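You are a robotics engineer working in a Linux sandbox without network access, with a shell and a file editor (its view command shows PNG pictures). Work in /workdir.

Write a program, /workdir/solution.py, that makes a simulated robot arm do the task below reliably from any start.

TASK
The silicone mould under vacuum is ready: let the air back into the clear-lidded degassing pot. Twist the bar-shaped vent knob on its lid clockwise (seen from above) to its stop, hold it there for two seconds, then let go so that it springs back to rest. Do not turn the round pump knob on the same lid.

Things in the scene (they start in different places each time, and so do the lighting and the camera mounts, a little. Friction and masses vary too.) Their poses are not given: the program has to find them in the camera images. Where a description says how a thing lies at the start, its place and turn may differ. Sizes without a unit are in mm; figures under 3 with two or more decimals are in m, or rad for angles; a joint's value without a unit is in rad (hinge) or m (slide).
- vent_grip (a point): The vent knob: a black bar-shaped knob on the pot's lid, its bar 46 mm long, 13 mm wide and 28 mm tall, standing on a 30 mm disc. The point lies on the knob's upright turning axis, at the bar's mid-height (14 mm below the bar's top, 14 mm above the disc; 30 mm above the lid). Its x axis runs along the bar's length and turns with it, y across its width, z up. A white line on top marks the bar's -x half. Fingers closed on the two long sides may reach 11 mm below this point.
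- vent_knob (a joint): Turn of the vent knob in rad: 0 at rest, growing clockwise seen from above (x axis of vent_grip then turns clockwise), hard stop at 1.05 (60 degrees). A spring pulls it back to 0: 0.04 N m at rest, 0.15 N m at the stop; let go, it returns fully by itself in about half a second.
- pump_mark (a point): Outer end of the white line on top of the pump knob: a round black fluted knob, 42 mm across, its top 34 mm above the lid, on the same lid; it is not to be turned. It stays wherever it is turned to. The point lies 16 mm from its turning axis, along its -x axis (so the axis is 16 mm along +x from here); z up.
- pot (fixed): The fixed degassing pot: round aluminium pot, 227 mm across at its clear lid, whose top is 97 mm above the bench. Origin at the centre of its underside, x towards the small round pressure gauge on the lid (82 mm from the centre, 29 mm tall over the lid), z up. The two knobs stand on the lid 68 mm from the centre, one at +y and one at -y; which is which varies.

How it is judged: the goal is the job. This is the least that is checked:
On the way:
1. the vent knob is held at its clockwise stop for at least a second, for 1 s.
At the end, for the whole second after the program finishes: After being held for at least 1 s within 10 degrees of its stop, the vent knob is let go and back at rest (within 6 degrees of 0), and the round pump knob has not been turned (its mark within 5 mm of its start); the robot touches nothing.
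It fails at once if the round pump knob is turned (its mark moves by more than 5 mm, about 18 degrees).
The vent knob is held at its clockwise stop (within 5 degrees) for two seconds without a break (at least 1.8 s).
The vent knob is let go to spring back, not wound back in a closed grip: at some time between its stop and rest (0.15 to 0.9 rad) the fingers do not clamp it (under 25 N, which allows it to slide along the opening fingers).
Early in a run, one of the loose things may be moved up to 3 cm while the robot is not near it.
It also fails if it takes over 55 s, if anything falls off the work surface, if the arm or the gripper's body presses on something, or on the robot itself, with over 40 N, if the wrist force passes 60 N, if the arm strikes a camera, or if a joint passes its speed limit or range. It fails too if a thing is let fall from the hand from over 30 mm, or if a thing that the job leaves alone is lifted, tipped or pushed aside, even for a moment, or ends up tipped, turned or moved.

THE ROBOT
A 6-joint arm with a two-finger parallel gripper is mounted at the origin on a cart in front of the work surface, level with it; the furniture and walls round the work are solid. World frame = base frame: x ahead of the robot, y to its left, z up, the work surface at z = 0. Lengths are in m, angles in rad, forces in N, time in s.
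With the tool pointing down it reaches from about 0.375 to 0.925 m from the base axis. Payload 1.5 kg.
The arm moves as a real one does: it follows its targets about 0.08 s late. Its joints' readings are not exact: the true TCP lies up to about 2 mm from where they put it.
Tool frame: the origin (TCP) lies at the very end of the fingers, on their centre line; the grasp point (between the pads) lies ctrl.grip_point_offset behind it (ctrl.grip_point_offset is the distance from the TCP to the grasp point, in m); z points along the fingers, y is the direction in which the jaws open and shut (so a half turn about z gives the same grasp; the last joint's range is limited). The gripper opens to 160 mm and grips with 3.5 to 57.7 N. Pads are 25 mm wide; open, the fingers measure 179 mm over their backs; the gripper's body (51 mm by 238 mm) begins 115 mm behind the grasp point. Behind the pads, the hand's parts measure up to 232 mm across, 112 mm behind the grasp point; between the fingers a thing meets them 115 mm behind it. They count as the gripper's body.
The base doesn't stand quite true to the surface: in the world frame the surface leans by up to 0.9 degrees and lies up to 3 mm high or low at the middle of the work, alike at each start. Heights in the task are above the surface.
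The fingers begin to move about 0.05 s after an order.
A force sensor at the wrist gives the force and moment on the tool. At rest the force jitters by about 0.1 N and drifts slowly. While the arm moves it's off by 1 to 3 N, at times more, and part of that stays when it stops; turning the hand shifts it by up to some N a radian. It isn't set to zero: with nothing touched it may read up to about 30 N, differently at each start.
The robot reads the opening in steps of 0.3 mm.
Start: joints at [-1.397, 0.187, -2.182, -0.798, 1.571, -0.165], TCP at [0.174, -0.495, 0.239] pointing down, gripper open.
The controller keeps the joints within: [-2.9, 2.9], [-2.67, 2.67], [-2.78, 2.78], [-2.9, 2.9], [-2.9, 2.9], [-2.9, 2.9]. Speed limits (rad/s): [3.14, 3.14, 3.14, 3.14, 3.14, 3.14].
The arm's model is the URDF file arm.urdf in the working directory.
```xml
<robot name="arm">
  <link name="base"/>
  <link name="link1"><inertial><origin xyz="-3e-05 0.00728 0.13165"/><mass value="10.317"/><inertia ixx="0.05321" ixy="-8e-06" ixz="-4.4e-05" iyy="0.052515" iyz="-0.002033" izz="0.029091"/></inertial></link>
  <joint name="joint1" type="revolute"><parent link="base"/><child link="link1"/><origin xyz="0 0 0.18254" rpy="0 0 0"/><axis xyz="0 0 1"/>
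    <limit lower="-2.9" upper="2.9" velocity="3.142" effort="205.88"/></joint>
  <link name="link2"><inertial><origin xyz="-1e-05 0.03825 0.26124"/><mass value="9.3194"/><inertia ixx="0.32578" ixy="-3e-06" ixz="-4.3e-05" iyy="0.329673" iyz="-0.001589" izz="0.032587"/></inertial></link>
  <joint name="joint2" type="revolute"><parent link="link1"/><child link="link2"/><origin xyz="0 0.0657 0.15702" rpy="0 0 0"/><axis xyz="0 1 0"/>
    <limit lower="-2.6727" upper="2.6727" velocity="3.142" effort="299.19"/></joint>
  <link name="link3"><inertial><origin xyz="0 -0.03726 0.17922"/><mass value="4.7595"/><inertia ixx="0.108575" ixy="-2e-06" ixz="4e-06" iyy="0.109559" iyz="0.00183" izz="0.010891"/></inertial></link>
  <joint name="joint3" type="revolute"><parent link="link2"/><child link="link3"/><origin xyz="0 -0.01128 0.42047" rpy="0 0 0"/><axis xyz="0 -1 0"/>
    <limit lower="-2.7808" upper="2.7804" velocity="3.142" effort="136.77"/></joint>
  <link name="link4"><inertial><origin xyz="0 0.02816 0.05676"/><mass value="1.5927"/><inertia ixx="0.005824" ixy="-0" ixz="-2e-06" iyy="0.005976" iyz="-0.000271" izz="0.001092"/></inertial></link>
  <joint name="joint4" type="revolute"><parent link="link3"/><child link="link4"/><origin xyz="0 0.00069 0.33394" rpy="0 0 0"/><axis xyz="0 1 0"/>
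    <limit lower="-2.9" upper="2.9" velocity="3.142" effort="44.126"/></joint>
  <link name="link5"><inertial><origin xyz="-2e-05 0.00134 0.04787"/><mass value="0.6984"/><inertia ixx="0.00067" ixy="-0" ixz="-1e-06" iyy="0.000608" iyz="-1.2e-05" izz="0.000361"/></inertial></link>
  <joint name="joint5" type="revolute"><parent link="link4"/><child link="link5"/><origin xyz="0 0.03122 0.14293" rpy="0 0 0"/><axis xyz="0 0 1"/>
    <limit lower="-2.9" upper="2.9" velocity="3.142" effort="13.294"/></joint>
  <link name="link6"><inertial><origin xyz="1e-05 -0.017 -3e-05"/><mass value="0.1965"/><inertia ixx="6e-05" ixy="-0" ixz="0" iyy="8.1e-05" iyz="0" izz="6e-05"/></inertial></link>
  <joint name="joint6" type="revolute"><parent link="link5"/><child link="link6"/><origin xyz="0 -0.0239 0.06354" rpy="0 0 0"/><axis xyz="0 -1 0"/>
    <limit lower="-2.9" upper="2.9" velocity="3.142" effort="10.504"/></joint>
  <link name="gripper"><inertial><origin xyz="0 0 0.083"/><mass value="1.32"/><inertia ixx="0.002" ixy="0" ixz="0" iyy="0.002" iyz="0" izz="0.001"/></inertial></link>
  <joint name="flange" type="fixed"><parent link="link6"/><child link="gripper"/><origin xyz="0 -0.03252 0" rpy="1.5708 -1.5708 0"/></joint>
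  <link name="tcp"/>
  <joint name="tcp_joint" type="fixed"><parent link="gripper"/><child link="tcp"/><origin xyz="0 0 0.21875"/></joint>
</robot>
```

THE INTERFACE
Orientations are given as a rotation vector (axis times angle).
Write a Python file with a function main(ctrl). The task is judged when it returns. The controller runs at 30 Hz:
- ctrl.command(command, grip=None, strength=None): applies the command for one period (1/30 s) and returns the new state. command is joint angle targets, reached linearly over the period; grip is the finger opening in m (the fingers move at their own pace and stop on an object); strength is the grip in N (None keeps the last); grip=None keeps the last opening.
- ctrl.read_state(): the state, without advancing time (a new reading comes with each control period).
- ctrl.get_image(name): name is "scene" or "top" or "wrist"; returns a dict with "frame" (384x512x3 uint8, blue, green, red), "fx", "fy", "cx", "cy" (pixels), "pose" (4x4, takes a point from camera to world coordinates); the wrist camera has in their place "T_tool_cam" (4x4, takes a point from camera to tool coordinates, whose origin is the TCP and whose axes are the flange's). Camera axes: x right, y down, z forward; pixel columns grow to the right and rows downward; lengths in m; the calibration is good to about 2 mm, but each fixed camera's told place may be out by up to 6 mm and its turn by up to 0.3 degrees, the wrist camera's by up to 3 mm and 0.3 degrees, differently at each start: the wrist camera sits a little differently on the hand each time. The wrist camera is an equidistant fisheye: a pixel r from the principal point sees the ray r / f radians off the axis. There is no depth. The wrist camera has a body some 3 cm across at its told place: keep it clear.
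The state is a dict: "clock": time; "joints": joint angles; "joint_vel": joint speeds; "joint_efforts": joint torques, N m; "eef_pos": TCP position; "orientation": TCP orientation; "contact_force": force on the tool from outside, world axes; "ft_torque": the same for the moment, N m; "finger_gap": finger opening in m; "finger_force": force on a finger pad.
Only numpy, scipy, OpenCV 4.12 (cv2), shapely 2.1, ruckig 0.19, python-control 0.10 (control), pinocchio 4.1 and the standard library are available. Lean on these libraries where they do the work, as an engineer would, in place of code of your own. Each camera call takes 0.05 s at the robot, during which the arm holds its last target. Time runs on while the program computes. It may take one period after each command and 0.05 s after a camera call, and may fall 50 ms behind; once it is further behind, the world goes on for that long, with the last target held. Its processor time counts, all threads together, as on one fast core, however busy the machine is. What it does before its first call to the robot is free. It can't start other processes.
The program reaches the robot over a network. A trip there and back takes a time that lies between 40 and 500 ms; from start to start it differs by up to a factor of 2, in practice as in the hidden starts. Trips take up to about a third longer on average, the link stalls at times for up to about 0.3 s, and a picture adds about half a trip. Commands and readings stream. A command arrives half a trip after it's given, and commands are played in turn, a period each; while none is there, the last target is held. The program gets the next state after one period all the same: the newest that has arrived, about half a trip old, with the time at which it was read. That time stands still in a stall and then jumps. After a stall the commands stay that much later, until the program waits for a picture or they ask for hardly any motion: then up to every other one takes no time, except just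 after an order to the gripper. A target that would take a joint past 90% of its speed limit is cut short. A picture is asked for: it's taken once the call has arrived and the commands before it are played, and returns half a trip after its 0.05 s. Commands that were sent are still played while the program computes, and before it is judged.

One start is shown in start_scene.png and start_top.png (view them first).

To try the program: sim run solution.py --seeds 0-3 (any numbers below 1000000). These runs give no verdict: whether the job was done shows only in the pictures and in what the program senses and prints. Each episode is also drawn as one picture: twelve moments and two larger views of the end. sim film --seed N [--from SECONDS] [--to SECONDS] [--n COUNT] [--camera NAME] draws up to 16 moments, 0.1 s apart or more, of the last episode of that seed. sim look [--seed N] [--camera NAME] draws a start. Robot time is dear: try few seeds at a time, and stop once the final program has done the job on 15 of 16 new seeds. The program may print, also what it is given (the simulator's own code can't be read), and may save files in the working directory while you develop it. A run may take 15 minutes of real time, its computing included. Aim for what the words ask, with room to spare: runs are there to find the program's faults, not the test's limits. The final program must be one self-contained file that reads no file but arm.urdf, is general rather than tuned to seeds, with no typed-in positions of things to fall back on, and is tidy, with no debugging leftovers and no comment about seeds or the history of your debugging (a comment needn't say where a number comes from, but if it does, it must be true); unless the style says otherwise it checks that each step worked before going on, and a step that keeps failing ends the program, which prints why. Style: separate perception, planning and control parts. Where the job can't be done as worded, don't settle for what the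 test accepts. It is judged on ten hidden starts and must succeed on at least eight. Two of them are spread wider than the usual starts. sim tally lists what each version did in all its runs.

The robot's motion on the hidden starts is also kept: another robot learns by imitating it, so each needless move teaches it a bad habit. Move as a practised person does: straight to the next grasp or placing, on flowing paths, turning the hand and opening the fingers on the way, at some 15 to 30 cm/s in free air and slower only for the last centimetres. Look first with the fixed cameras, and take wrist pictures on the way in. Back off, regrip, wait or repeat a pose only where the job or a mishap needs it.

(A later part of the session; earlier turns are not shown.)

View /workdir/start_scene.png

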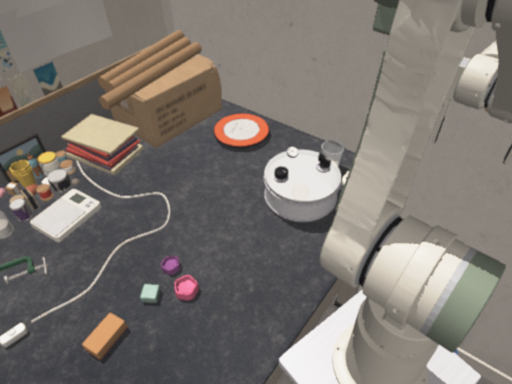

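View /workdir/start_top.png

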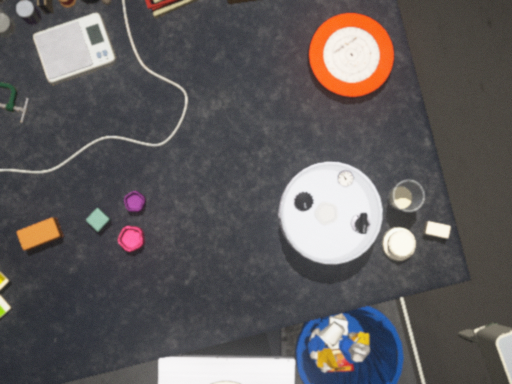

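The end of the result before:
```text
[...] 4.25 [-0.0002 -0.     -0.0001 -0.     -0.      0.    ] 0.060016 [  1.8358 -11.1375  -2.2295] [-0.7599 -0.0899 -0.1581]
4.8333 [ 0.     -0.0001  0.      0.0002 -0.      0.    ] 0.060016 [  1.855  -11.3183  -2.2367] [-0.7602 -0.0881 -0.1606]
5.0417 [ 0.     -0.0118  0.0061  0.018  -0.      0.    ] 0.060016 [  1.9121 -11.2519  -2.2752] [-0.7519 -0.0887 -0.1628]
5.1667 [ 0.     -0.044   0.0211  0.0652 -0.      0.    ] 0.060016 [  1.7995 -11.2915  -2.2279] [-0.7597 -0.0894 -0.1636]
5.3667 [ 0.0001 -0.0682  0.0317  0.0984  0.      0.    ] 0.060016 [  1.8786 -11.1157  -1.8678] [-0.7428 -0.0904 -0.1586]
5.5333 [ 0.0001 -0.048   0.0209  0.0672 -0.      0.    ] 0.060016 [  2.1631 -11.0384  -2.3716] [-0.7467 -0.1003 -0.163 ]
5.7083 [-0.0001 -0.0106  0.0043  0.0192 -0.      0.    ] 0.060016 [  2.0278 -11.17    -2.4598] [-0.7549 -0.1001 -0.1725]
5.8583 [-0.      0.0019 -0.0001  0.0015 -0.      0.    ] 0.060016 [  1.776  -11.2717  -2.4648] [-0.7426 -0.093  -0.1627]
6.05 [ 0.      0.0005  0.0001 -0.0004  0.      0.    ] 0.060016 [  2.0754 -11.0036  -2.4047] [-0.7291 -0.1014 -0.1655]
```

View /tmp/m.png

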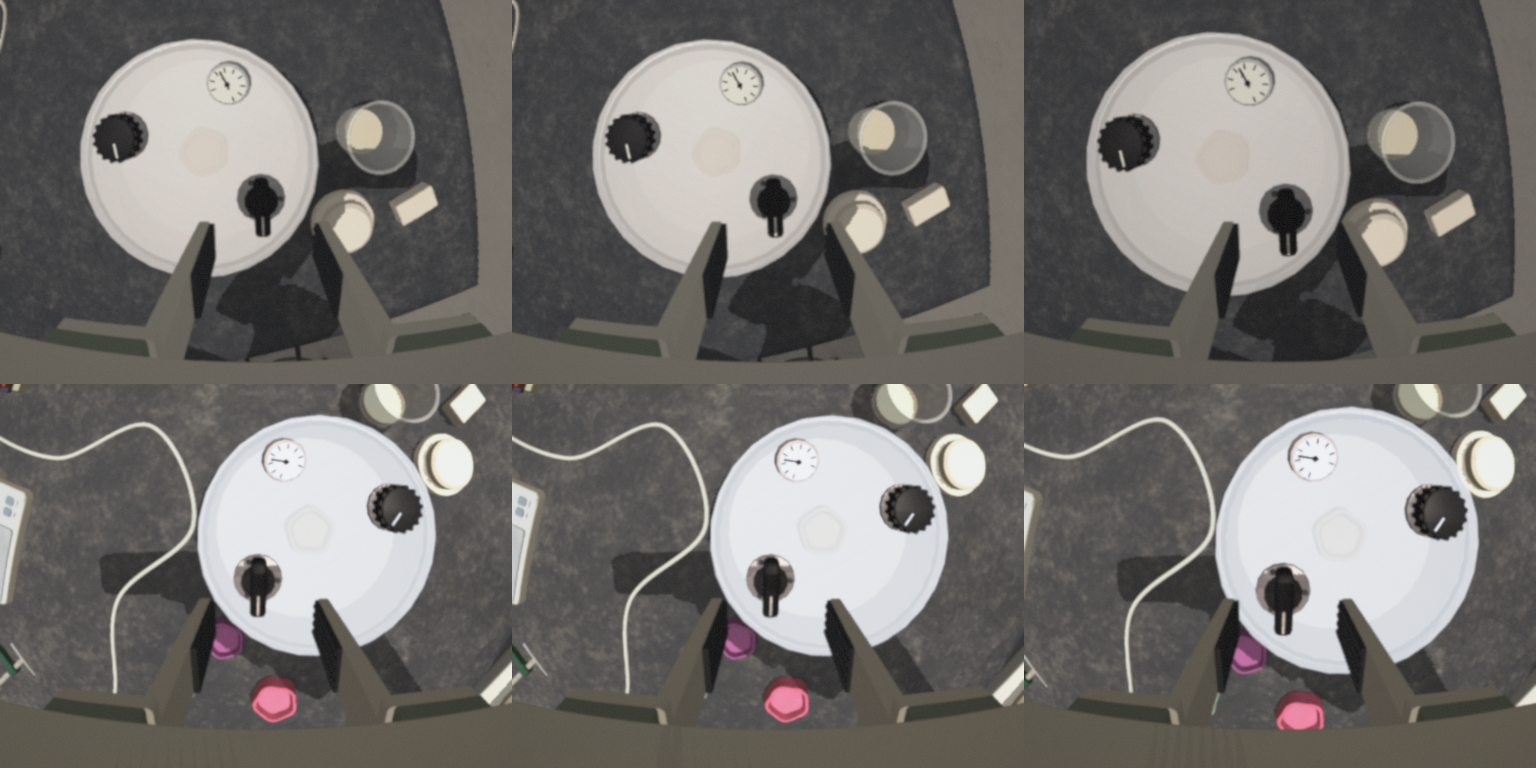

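```bash
cd /workdir; cat > v2.py <<'E'
import pickle,glob,cv2,numpy as np
R=[]
for f in sorted(glob.glob('data/p1*')):
    d=pickle.load(open(f,'rb')); row=[]
    for k in (0,2):
        im=d['w'][k][0]; I=im['frame']; S=6
        J=cv2.resize(I[160:300,185:345],None,fx=S,fy=S,interpolation=cv2.INTER_CUBIC)
        J=(255*(J/255.)**0.6).astype(np.uint8)
        T=np.linalg.inv(im['T_tool_cam'])
        for x in (-.0125,.0125):
          for y in (-.03,.03):
            for z in (0,):
                p=T[:3,:3]@[x,y,z]+T[:3,3]; r=np.hypot(p[0],p[1]); th=np.arctan2(r,p[2])
                u=im['cx']+im['fx']*th*p[0]/r; v=im['cy']+im['fy']*th*p[1]/r
                cv2.circle(J,(int((u-185+.5)*S),int((v-160+.5)*S)),3,(0,0,255),-1)
        row.append(J)
    R.append(np.hstack(row))
cv2.imwrite('/tmp/m.png',np.vstack(R))
E
python3 v2.py
```

View /tmp/m.png

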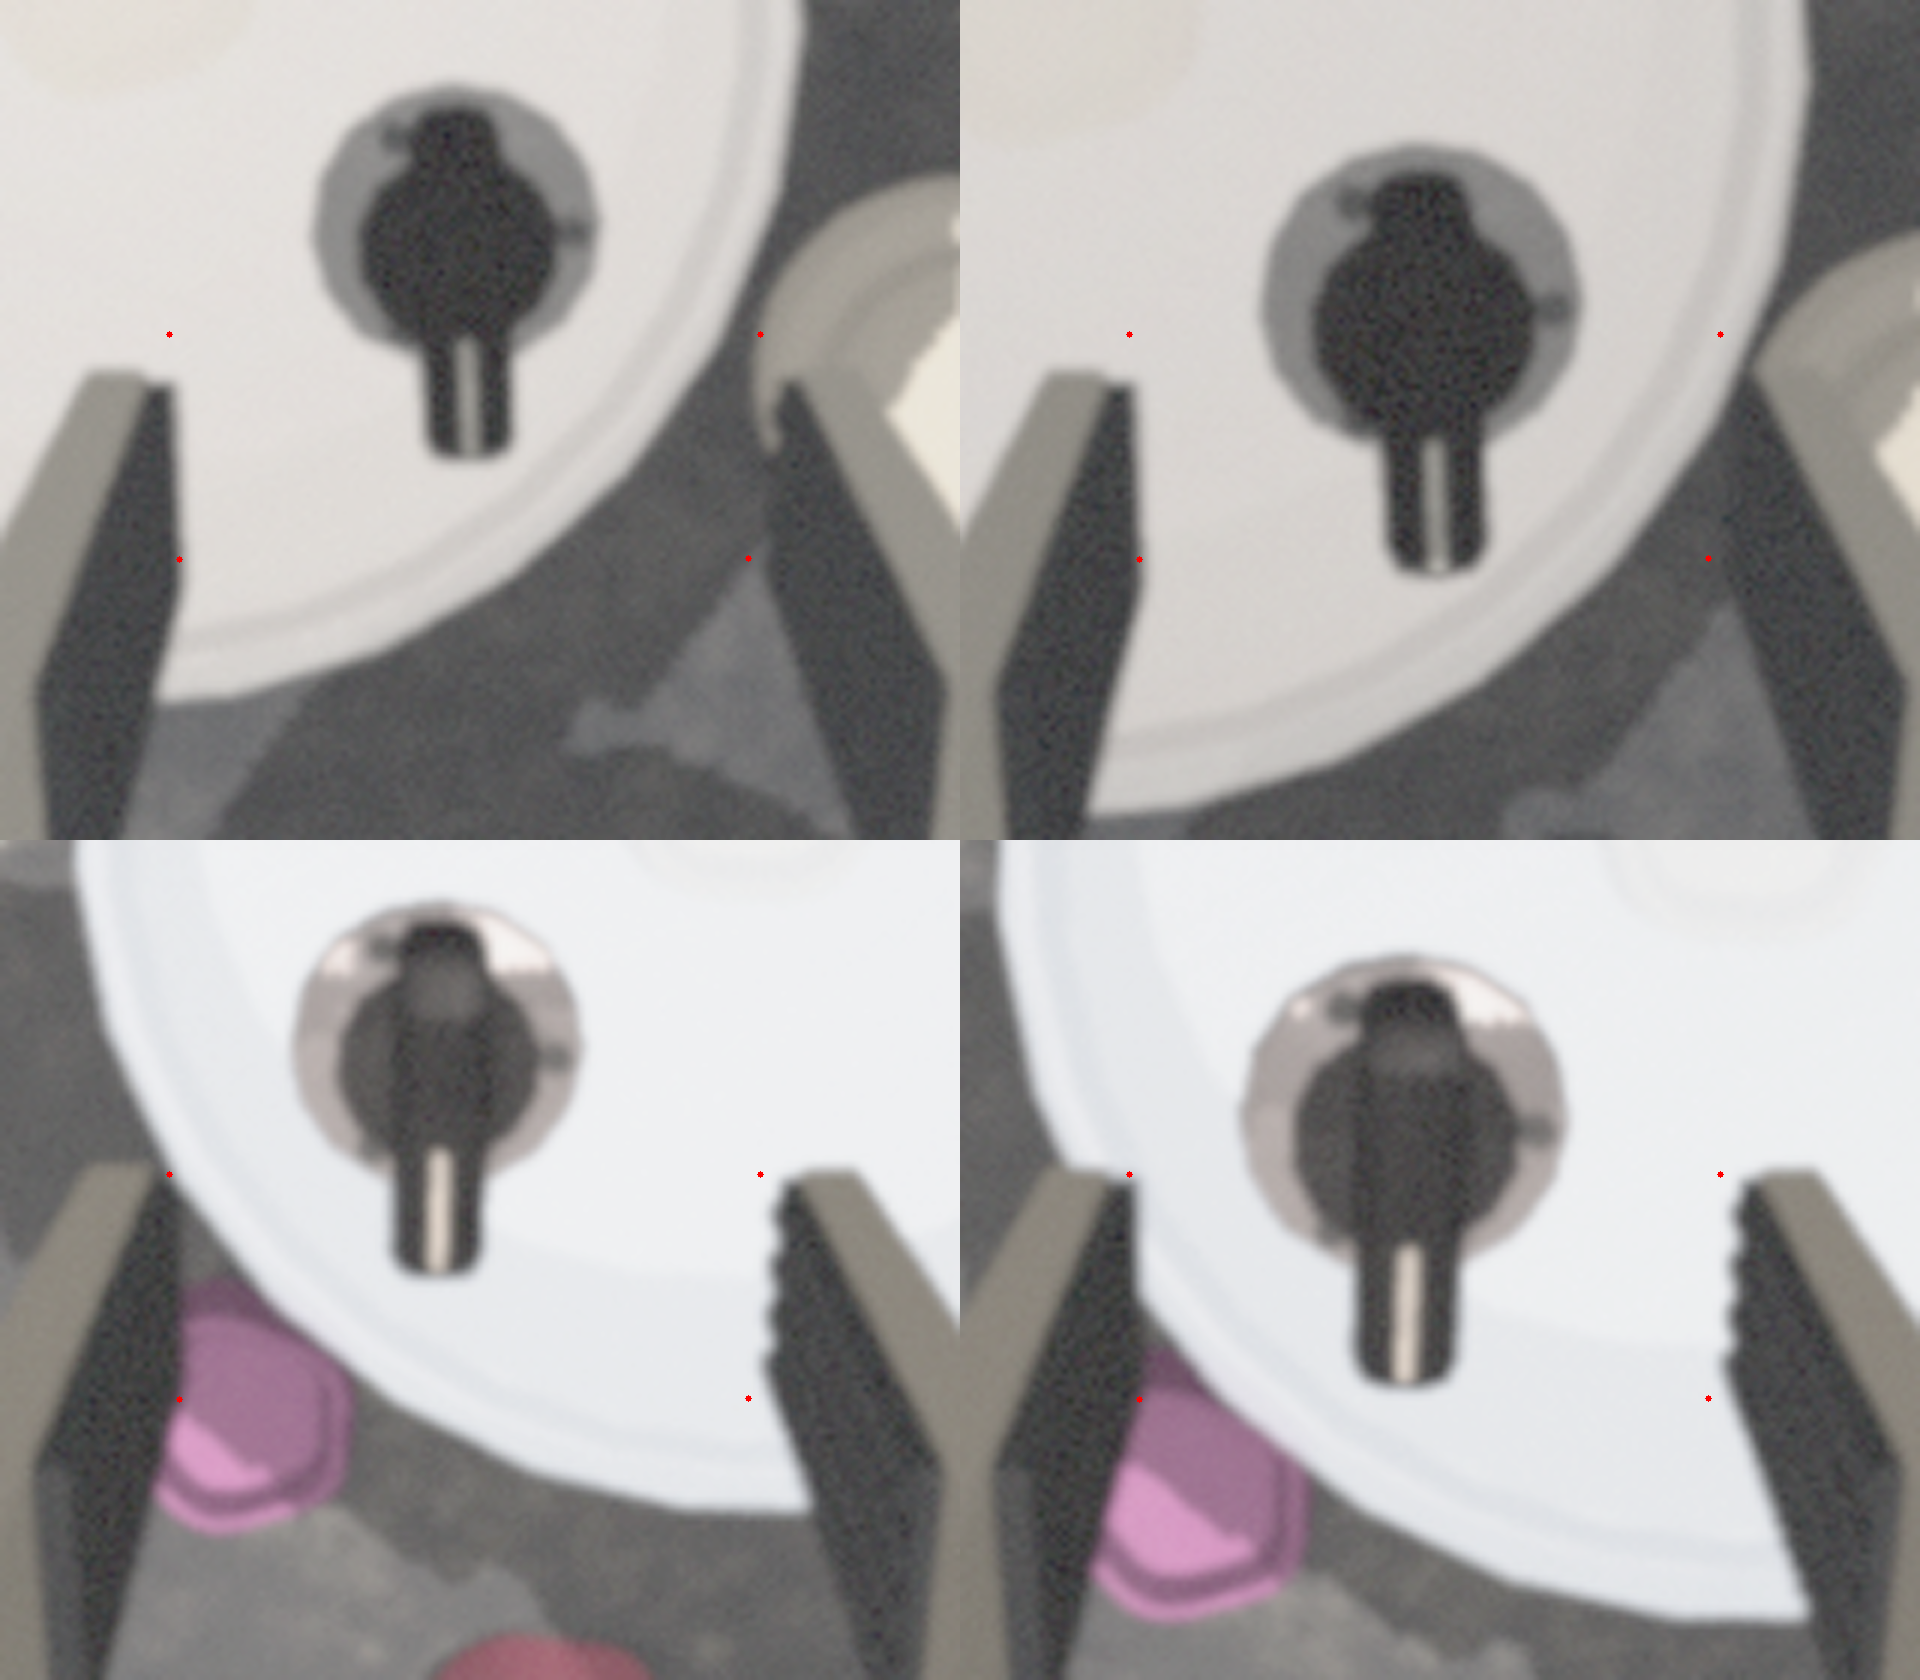

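```bash
cd /workdir; cat > v3.py <<'E'
import pickle,glob,cv2,numpy as np
R=[]
for f in sorted(glob.glob('data/p1*')):
    d=pickle.load(open(f,'rb'))
    I=np.mean([d['w'][k][0]['frame'] for k in (0,1)],0)
    S=7
    J=cv2.resize(I[205:330,165:365],None,fx=S,fy=S,interpolation=cv2.INTER_CUBIC).clip(0,255)
    R.append((255*(J/160.).clip(0,1)**0.8).astype(np.uint8))
cv2.imwrite('/tmp/m.png',np.vstack(R))
E
python3 v3.py
```

View /tmp/m.png

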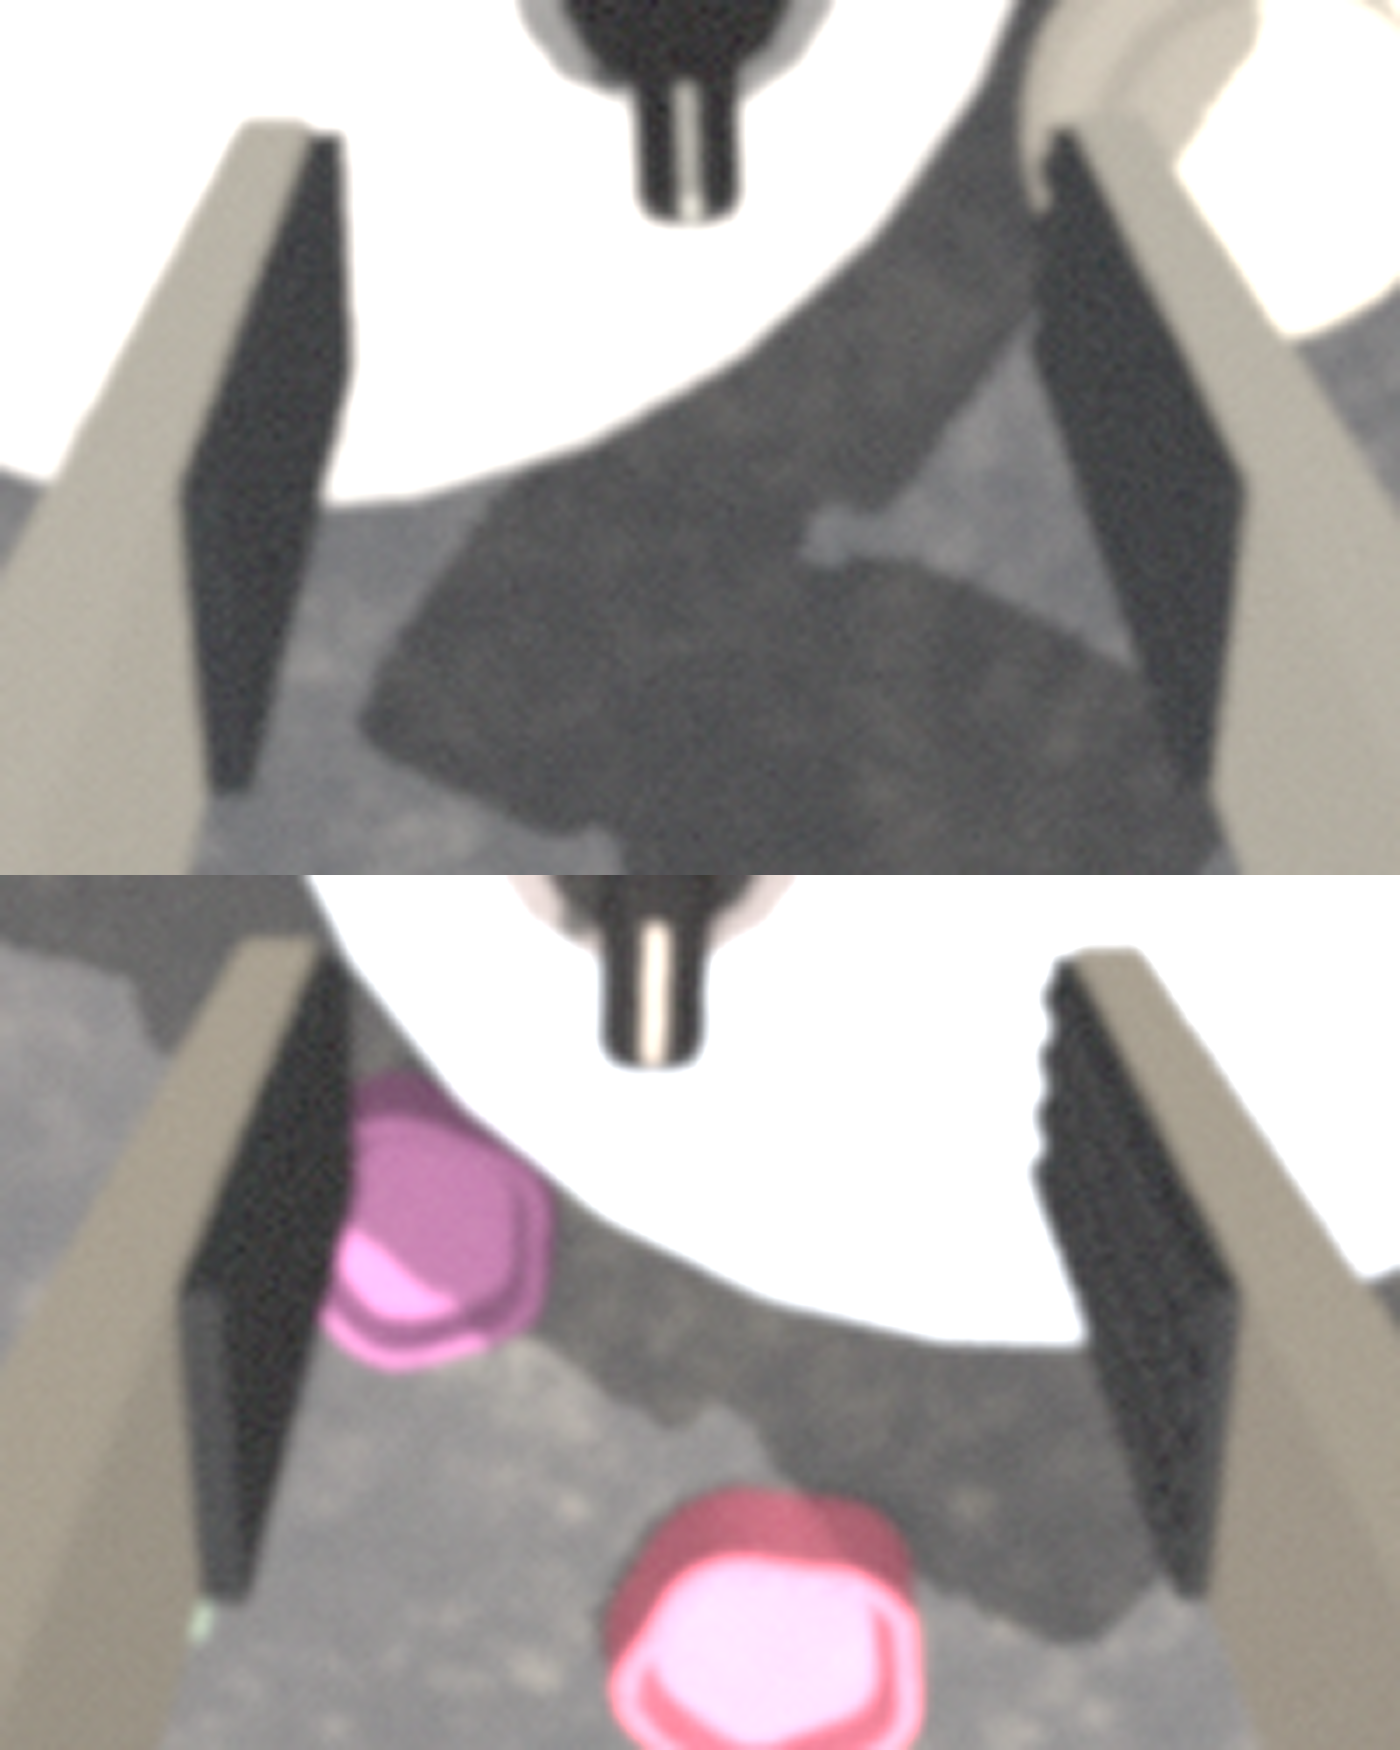

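```bash
cd /workdir; cat > solution.py <<'E'
"""Vent the degassing pot: turn the bar knob to its stop, hold it, let it spring back.

Perception  fits the outlines of the lid, the knobs and the finger pads to image edges.
Planning    turns a knob pose into hand poses and smooth paths between them.
Control     streams the paths to the arm and checks each step with its senses.

A hand pose is (x, y, z, yaw) of the TCP with the tool pointing straight down.
"""
import itertools
from collections import namedtuple

import cv2
import numpy as np
import pinocchio as pin
import ruckig
import shapely
from scipy.ndimage import map_coordinates
from scipy.optimize import least_squares
from scipy.spatial.transform import Rotation

# The pot and the hand (m, rad). Heights on the knobs count from the lid's top.
LID_RADIUS, LID_HEIGHT = 0.1135, 0.097
KNOB_CIRCLE = 0.068
BAR_LENGTH, BAR_WIDTH, BAR_BOTTOM, BAR_TOP = 0.046, 0.013, 0.016, 0.044
DISC_RADIUS, DISC_BOTTOM = 0.015, 0.010
PUMP_RADIUS, PUMP_BOTTOM, PUMP_TOP = 0.021, 0.014, 0.034
STOP_ANGLE = 1.05
PAD_WIDTH, PAD_LENGTH, PAD_THICKNESS = 0.025, 0.045, 0.003


class StepFailed(Exception):
    """A step of the job did not work; the message says why."""


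def wrap(angle, period=2 * np.pi):
    return (angle + period / 2) % period - period / 2


def turn_z(angle):
    c, s = np.cos(angle), np.sin(angle)
    return np.array([[c, -s, 0.0], [s, c, 0.0], [0.0, 0.0, 1.0]])


# ---------------------------------------------------------------- perception

Knob = namedtuple("Knob", "base yaw")  # axis point on the lid; bar direction, modulo pi
Outline = namedtuple("Outline", "points pixels normals")  # normals point outwards


class View:
    """A picture with its camera model. `pose` takes camera points to the working frame."""

    def __init__(self, image, pose, fisheye):
        self.pose, self.fisheye = np.array(pose), fisheye
        self.focal = np.array([image["fx"], image["fy"]])
        self.centre = np.array([image["cx"], image["cy"]])
        grey = cv2.cvtColor(image["frame"], cv2.COLOR_BGR2GRAY).astype(np.float32)
        self.grey = cv2.GaussianBlur(grey, (0, 0), 0.6)
        self.log = np.log(self.grey + 15.0)

    def project(self, points):
        local = (points - self.pose[:3, 3]) @ self.pose[:3, :3]
        if self.fisheye:
            radius = np.maximum(np.hypot(local[..., :1], local[..., 1:2]), 1e-9)
            scale = np.arctan2(radius, local[..., 2:]) / radius
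        else:
            scale = 1.0 / local[..., 2:]
        return self.centre + self.focal * local[..., :2] * scale

    def on_plane(self, pixel, height):
        """The point at the given height that a pixel sees."""
        xy = (np.asarray(pixel) - self.centre) / self.focal
        angle = np.linalg.norm(xy)
        local = np.r_[xy * np.sinc(angle / np.pi), np.cos(angle)] if self.fisheye else np.r_[xy, 1]
        ray, origin = self.pose[:3, :3] @ local, self.pose[:3, 3]
        return origin + ray * (height - origin[2]) / ray[2]


def sample(image, pixels):
    return map_coordinates(image, [pixels[..., 1], pixels[..., 0]], order=1, mode="nearest")


def box(xs, ys, zs):
    return np.array(list(itertools.product(xs, ys, zs)))


def cylinder(radius, heights, sides=24):
    angles = np.linspace(0, 2 * np.pi, sides, endpoint=False)
    return np.array([(radius * np.cos(a), radius * np.sin(a), z) for z in heights for a in angles])


def bar_shape():
    length, width, corner = BAR_LENGTH / 2, BAR_WIDTH / 2, 0.002
    heights = (BAR_BOTTOM, BAR_TOP)
    return np.vstack([box((-length, length), (corner - width, width - corner), heights),
                      box((corner - length, length - corner), (-width, width), heights)])


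# Each model is a list of convex parts, given by their corners.
VENT_MODEL = [bar_shape(), cylinder(DISC_RADIUS, (DISC_BOTTOM, BAR_BOTTOM))]
PUMP_MODEL = [cylinder(PUMP_RADIUS, (PUMP_BOTTOM, PUMP_TOP))]
LID_MODEL = [cylinder(LID_RADIUS, (0.0,), sides=72)]


def pad_model(gap):
    return [box((-PAD_WIDTH / 2, PAD_WIDTH / 2),
                (side * gap / 2, side * (gap / 2 + PAD_THICKNESS)), (-PAD_LENGTH, 0.0))
            for side in (-1, 1)]


def place(model, origin, yaw=0.0):
    return [part @ turn_z(yaw).T + origin for part in model]


def outline(view, parts, spacing=2.0):
    """Points about `spacing` pixels apart along the silhouette of a set of convex parts."""
    rings = []
    for part in parts:
        corners = view.project(part)
        order = cv2.convexHull(corners.astype(np.float32), returnPoints=False)[:, 0]
        rings.append((part[order], corners[order]))
    found = []
    for index, (ring, corners) in enumerate(rings):
        edges = np.roll(corners, -1, axis=0) - corners
        lengths = np.linalg.norm(edges, axis=1)
        ends = np.cumsum(lengths)
        along = np.arange(spacing / 2, ends[-1], spacing)
        edge = np.searchsorted(ends, along)
        share = ((ends[edge] - along) / lengths[edge])[:, None]
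        points = share * ring[edge] + (1 - share) * ring[(edge + 1) % len(ring)]
        pixels = view.project(points)
        normals = edges[edge][:, ::-1] * (1, -1) / lengths[edge, None]
        free = np.ones(len(points), bool)
        for _, other in rings[:index] + rings[index + 1:]:
            free &= ~shapely.contains_xy(shapely.Polygon(other), pixels)
        found.append((points[free], pixels[free], normals[free]))
    return Outline(*map(np.vstack, zip(*found)))


def match_dark_shape(view, shape, reach):
    """Slide an outline up to `reach` pixels; return its best edge score (0 to 1) and shift."""
    low = np.floor(shape.pixels.min(axis=0)).astype(int) - reach - 1
    size = np.ceil(shape.pixels.max(axis=0)).astype(int) + reach + 2 - low
    patch = cv2.getRectSubPix(view.log, size.tolist(), (low + (size - 1) / 2).tolist())
    rows, columns = np.gradient(patch)
    gradient = np.dstack([columns, rows])
    gradient /= np.linalg.norm(gradient, axis=2, keepdims=True) + 0.08
    template = np.zeros((size[1] - 2 * reach, size[0] - 2 * reach, 2), np.float32)
    cells = np.rint(shape.pixels).astype(int) - low - reach
    np.add.at(template, (cells[:, 1], cells[:, 0]), shape.normals / len(cells))
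    _, score, _, best = cv2.minMaxLoc(cv2.matchTemplate(gradient, template, cv2.TM_CCORR))
    return score, np.array(best) - reach


def fit_edges(view, image, shape, move, count, reach):
    """Fit the `count` parameters of move(points, parameters) to dark-inside edges.

    Returns them, and the share of the outline that then lies on an edge.
    """
    offsets = np.arange(-reach, reach + 0.01, 0.25)
    lines = shape.pixels[:, None] + offsets[:, None] * shape.normals[:, None]
    across = 0.75 * shape.normals[:, None]
    rise = sample(image, lines + across) - sample(image, lines - across)
    peak = rise.max(axis=1, keepdims=True)
    weights = np.maximum(rise - 0.8 * peak, 1e-9)
    edges = weights @ offsets / weights.sum(axis=1)
    trust = np.clip(peak[:, 0] / max(np.median(peak), 1e-6), 0, 1)

    def misses(parameters):
        moved = view.project(move(shape.points, parameters)) - shape.pixels
        return (moved * shape.normals).sum(axis=1) - edges

    fit = least_squares(lambda p: trust * misses(p), np.zeros(count), x_scale=0.001,
                        loss="cauchy", f_scale=0.6, ftol=1e-3)
    return fit.x, np.mean((np.abs(misses(fit.x)) < 1.2) & (trust > 0.3))


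def shifted(view, point, shift):
    """The point at the same height whose image lies `shift` pixels from that of `point`."""
    return view.on_plane(view.project(point) + shift, point[2])


def match_vent(view, base, yaws, reach):
    """Best (score, Knob) among the given bar directions near `base`."""
    results = [(*match_dark_shape(view, outline(view, place(VENT_MODEL, base, yaw), 1.0), reach), yaw)
               for yaw in yaws]
    score, shift, yaw = max(results, key=lambda result: result[0])
    return score, Knob(shifted(view, base, shift), yaw)


def refine_vent(view, knob):
    """Sub-pixel fit of the vent knob's place and direction; returns (support, Knob)."""
    for reach in (2.5, 1.5):
        def move(points, p):
            return (points - knob.base) @ turn_z(p[2] / BAR_LENGTH).T + knob.base + (p[0], p[1], 0)

        shape = outline(view, place(VENT_MODEL, *knob), 1.0)
        p, support = fit_edges(view, view.log, shape, move, 3, reach)
        knob = Knob(knob.base + (p[0], p[1], 0), knob.yaw + p[2] / BAR_LENGTH)
    return support, knob


def lid_candidates(view, count=3):
    """Centres of the brightest lid-sized discs in the overhead picture."""
    middle = view.on_plane(view.centre, LID_HEIGHT)
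    radius = np.linalg.norm(view.project(middle + (LID_RADIUS, 0, 0)) - view.centre)
    span = np.arange(-int(radius) - 6, int(radius) + 7)
    distance = np.hypot(*np.meshgrid(span, span))
    inside, around = distance < radius, (distance >= radius) & (distance < radius + 6)
    kernel = inside / inside.sum() - 0.5 * around / around.sum()
    response = cv2.filter2D(view.grey, -1, kernel, borderType=cv2.BORDER_REPLICATE)
    for _ in range(count):
        pixel = cv2.minMaxLoc(response)[3]
        yield view.on_plane(pixel, LID_HEIGHT)
        cv2.circle(response, pixel, int(radius), float(response.min()), -1)


def knob_places(view, lid):
    """The darkest pair of opposite places on the lid's knob circle."""
    angles = np.linspace(0, np.pi, 90, endpoint=False)
    arms = KNOB_CIRCLE * np.c_[np.cos(angles), np.sin(angles), np.zeros_like(angles)]
    spot = np.vstack([cylinder(r, (BAR_BOTTOM,), 8) for r in (0.005, 0.010, 0.015)])
    sides = [sample(view.grey, view.project(lid + side * arms[:, None] + spot)).mean(axis=1)
             for side in (1, -1)]
    arm = arms[np.argmin(sides[0] + sides[1])]
    return lid + arm, lid - arm


def find_pot(view):
    """From the overhead picture: the lid's centre and the vent knob."""
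    yaws = np.arange(0, np.pi, np.pi / 18)
    for lid in lid_candidates(view):
        places = knob_places(view, lid)
        vents = [match_vent(view, base, yaws, 4) for base in places]
        pumps = [match_dark_shape(view, outline(view, place(PUMP_MODEL, base), 1.0), 4)[0]
                 for base in places]
        vent = max((0, 1), key=lambda i: vents[i][0] + pumps[1 - i])
        DBG['top'] = (vents[vent][0], pumps[1 - vent], vents[1 - vent][0], pumps[vent])
        if min(vents[vent][0], pumps[1 - vent]) > 0.5:
            return lid, refine_vent(view, vents[vent][1])[1]
    raise StepFailed("no lid with a bar knob and a round knob in the overhead picture")


def wrist_mount(image, gap):
    """The wrist camera's pose on the hand, corrected by where it sees the finger pads."""
    view = View(image, image["T_tool_cam"], fisheye=True)
    pads = pad_model(gap)
    score, shift = match_dark_shape(view, outline(view, pads), 14)
    middle = np.array([0.0, 0.0, -PAD_LENGTH / 2])
    view.pose[:3, 3] -= shifted(view, middle, shift) - middle
    for reach in (3.0, 2.0):
        offset, support = fit_edges(view, view.grey, outline(view, pads), np.add, 3, reach)
        view.pose[:3, 3] -= offset
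    DBG['pads'] = (score, support, 1e3 * (view.pose - image["T_tool_cam"])[:3, 3])
    return view.pose if support > 0.5 else image["T_tool_cam"]


def lid_height(view, lid):
    """The lid's height from the size of its rim; the nominal one if the rim is unclear."""
    for reach in (8.0, 2.5):
        shape = outline(view, place(LID_MODEL, lid), 4.0)
        offset, support = fit_edges(view, -view.grey, shape, np.add, 3, reach)
        lid = lid + offset
    DBG['lid'] = (support, lid)
    return lid[2] if support > 0.5 and abs(lid[2] - LID_HEIGHT) < 0.012 else LID_HEIGHT


def locate_vent(view, lid, guess):
    """From a wrist picture: the vent knob, searched for round the guess."""
    score, knob = match_vent(view, guess.base, guess.yaw + np.radians(np.arange(-24, 25, 6)), 30)
    height = lid_height(view, lid + knob.base - guess.base)
    lift = np.array([0.0, 0.0, (BAR_BOTTOM + BAR_TOP) / 2])
    base = view.on_plane(view.project(knob.base + lift), height + lift[2]) - lift
    support, knob = refine_vent(view, Knob(base, knob.yaw))
    DBG['vent'] = (score, support)
    if score < 0.5 or support < 0.5:
        raise StepFailed("the wrist camera does not see the bar knob where it should be")
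    return knob


DBG = {}
E
cat > t1.py <<'E'
import pickle,glob,time,cv2,numpy as np, solution as S
from scipy.spatial.transform import Rotation
np.set_printoptions(precision=4,suppress=True,linewidth=200)
def draw(I,c,h,s,shapes):
    x,y=int(c[0])-h,int(c[1])-h
    J=cv2.resize(cv2.getRectSubPix(I,(2*h,2*h),(x+h-.5,y+h-.5)),None,fx=s,fy=s,interpolation=cv2.INTER_CUBIC)
    J=(255*(J/255.)**0.6).astype(np.uint8)
    for o in shapes:
        for p in o.pixels: cv2.circle(J,(int((p[0]-x+.5)*s),int((p[1]-y+.5)*s)),1,(0,0,255),-1)
    return J
if __name__=='__main__':
  R=[]
  for f in sorted(glob.glob('data/p1*')):
    d=pickle.load(open(f,'rb')); t=time.process_time()
    v=S.View(d['top'],d['top']['pose'],False); lid,k0=S.find_pot(v); print(lid,k0,S.DBG['top'],time.process_time()-t)
    row=[draw(d['top']['frame'],v.project(k0.base),30,15,[S.outline(v,S.place(S.VENT_MODEL,*k0),1)])]
    for im,s,q in d['w']:
        t=time.process_time()
        T=np.eye(4);T[:3,:3]=Rotation.from_rotvec(s['orientation']).as_matrix();T[:3,3]=s['eef_pos']
        m=S.wrist_mount(im,s['finger_gap']); v=S.View(im,T@m,True); k=S.locate_vent(v,lid,k0)
        print(k,[S.DBG[x] for x in ('pads','lid','vent')],time.process_time()-t)
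    row.append(draw(im['frame'],(260,245),90,5,[S.outline(v,S.place(S.VENT_MODEL,*k),1),S.outline(v,S.place(S.LID_MODEL,S.DBG['lid'][1])),S.outline(S.View(im,m,True),S.pad_model(s['finger_gap']))]))
    R.append(np.hstack(row))
  cv2.imwrite('/tmp/m.png',np.vstack(R))
E
python3 t1.py
```

View /tmp/m.png

```text
[ 0.5533 -0.1667  0.097 ] Knob(base=array([ 0.5226, -0.2298,  0.097 ]), yaw=np.float64(0.13868794345036597)) (0.7248861193656921, 0.758682370185852, 0.5206961631774902, 0.4781704843044281) 0.05326658800000006
Knob(base=array([ 0.5174, -0.229 ,  0.0944]), yaw=np.float64(0.0011488183013275482)) [(0.4283575713634491, np.float64(0.47305389221556887), array([ 4.0792, -1.0736,  5.8816])), (np.float64(0.9518716577540107), array([ 0.5504, -0.1672,  0.0944])), (0.622974693775177, np.float64(0.6144578313253012))] 0.04274983499999996
Knob(base=array([ 0.5173, -0.2289,  0.0944]), yaw=np.float64(0.008576712464906208)) [(0.425157755613327, np.float64(0.4550898203592814), array([ 4.0876, -1.0626,  5.9213])), (np.float64(0.9518716577540107), array([ 0.5503, -0.1672,  0.0944])), (0.620577335357666, np.float64(0.6227544910179641))] 0.045626035999999814
Knob(base=array([ 0.521 , -0.2289,  0.0946]), yaw=np.float64(0.09097042477643665)) [(0.42698031663894653, np.float64(0.4909090909090909), array([ 3.8698, -0.8437,  3.8309])), (np.float64(0.9468599033816425), array([ 0.5502, -0.1673,  0.0946])), (0.5755748748779297, np.float64(0.6736842105263158))] 0.052068
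[0.5491 0.0725 0.097 ] Knob(base=array([0.5703, 0.1409, 0.097 ]), yaw=np.float64(2.3026661715638967)) (0.7123230695724487, 0.7146891355514526, 0.4639979600906372, 0.37589016556739807) 0.04240070600000001
Knob(base=array([0.5714, 0.1397, 0.0897]), yaw=np.float64(2.411124693765154)) [(0.46937114000320435, np.float64(0.503030303030303), array([ 0.3285, -0.9692,  4.486 ])), (np.float64(0.9308510638297872), array([0.5503, 0.0755, 0.0897])), (0.5924094319343567, np.float64(0.7065868263473054))] 0.048433679000000174
Knob(base=array([0.5704, 0.1391, 0.0941]), yaw=np.float64(2.3756764399586587)) [(0.4497111737728119, np.float64(0.49696969696969695), array([ 0.3362, -0.9741,  4.3936])), (np.float64(0.9308510638297872), array([0.5493, 0.0751, 0.0941])), (0.6528921723365784, np.float64(0.7425149700598802))] 0.048657867999999826
Knob(base=array([0.5704, 0.1386, 0.0942]), yaw=np.float64(2.3869664710786265)) [(0.4709720015525818, np.float64(0.4727272727272727), array([ 0.2612, -0.9923,  4.2846])), (np.float64(0.8894230769230769), array([0.5491, 0.075 , 0.0942])), (0.6196049451828003, np.float64(0.7553191489361702))] 0.047368368000000105
```

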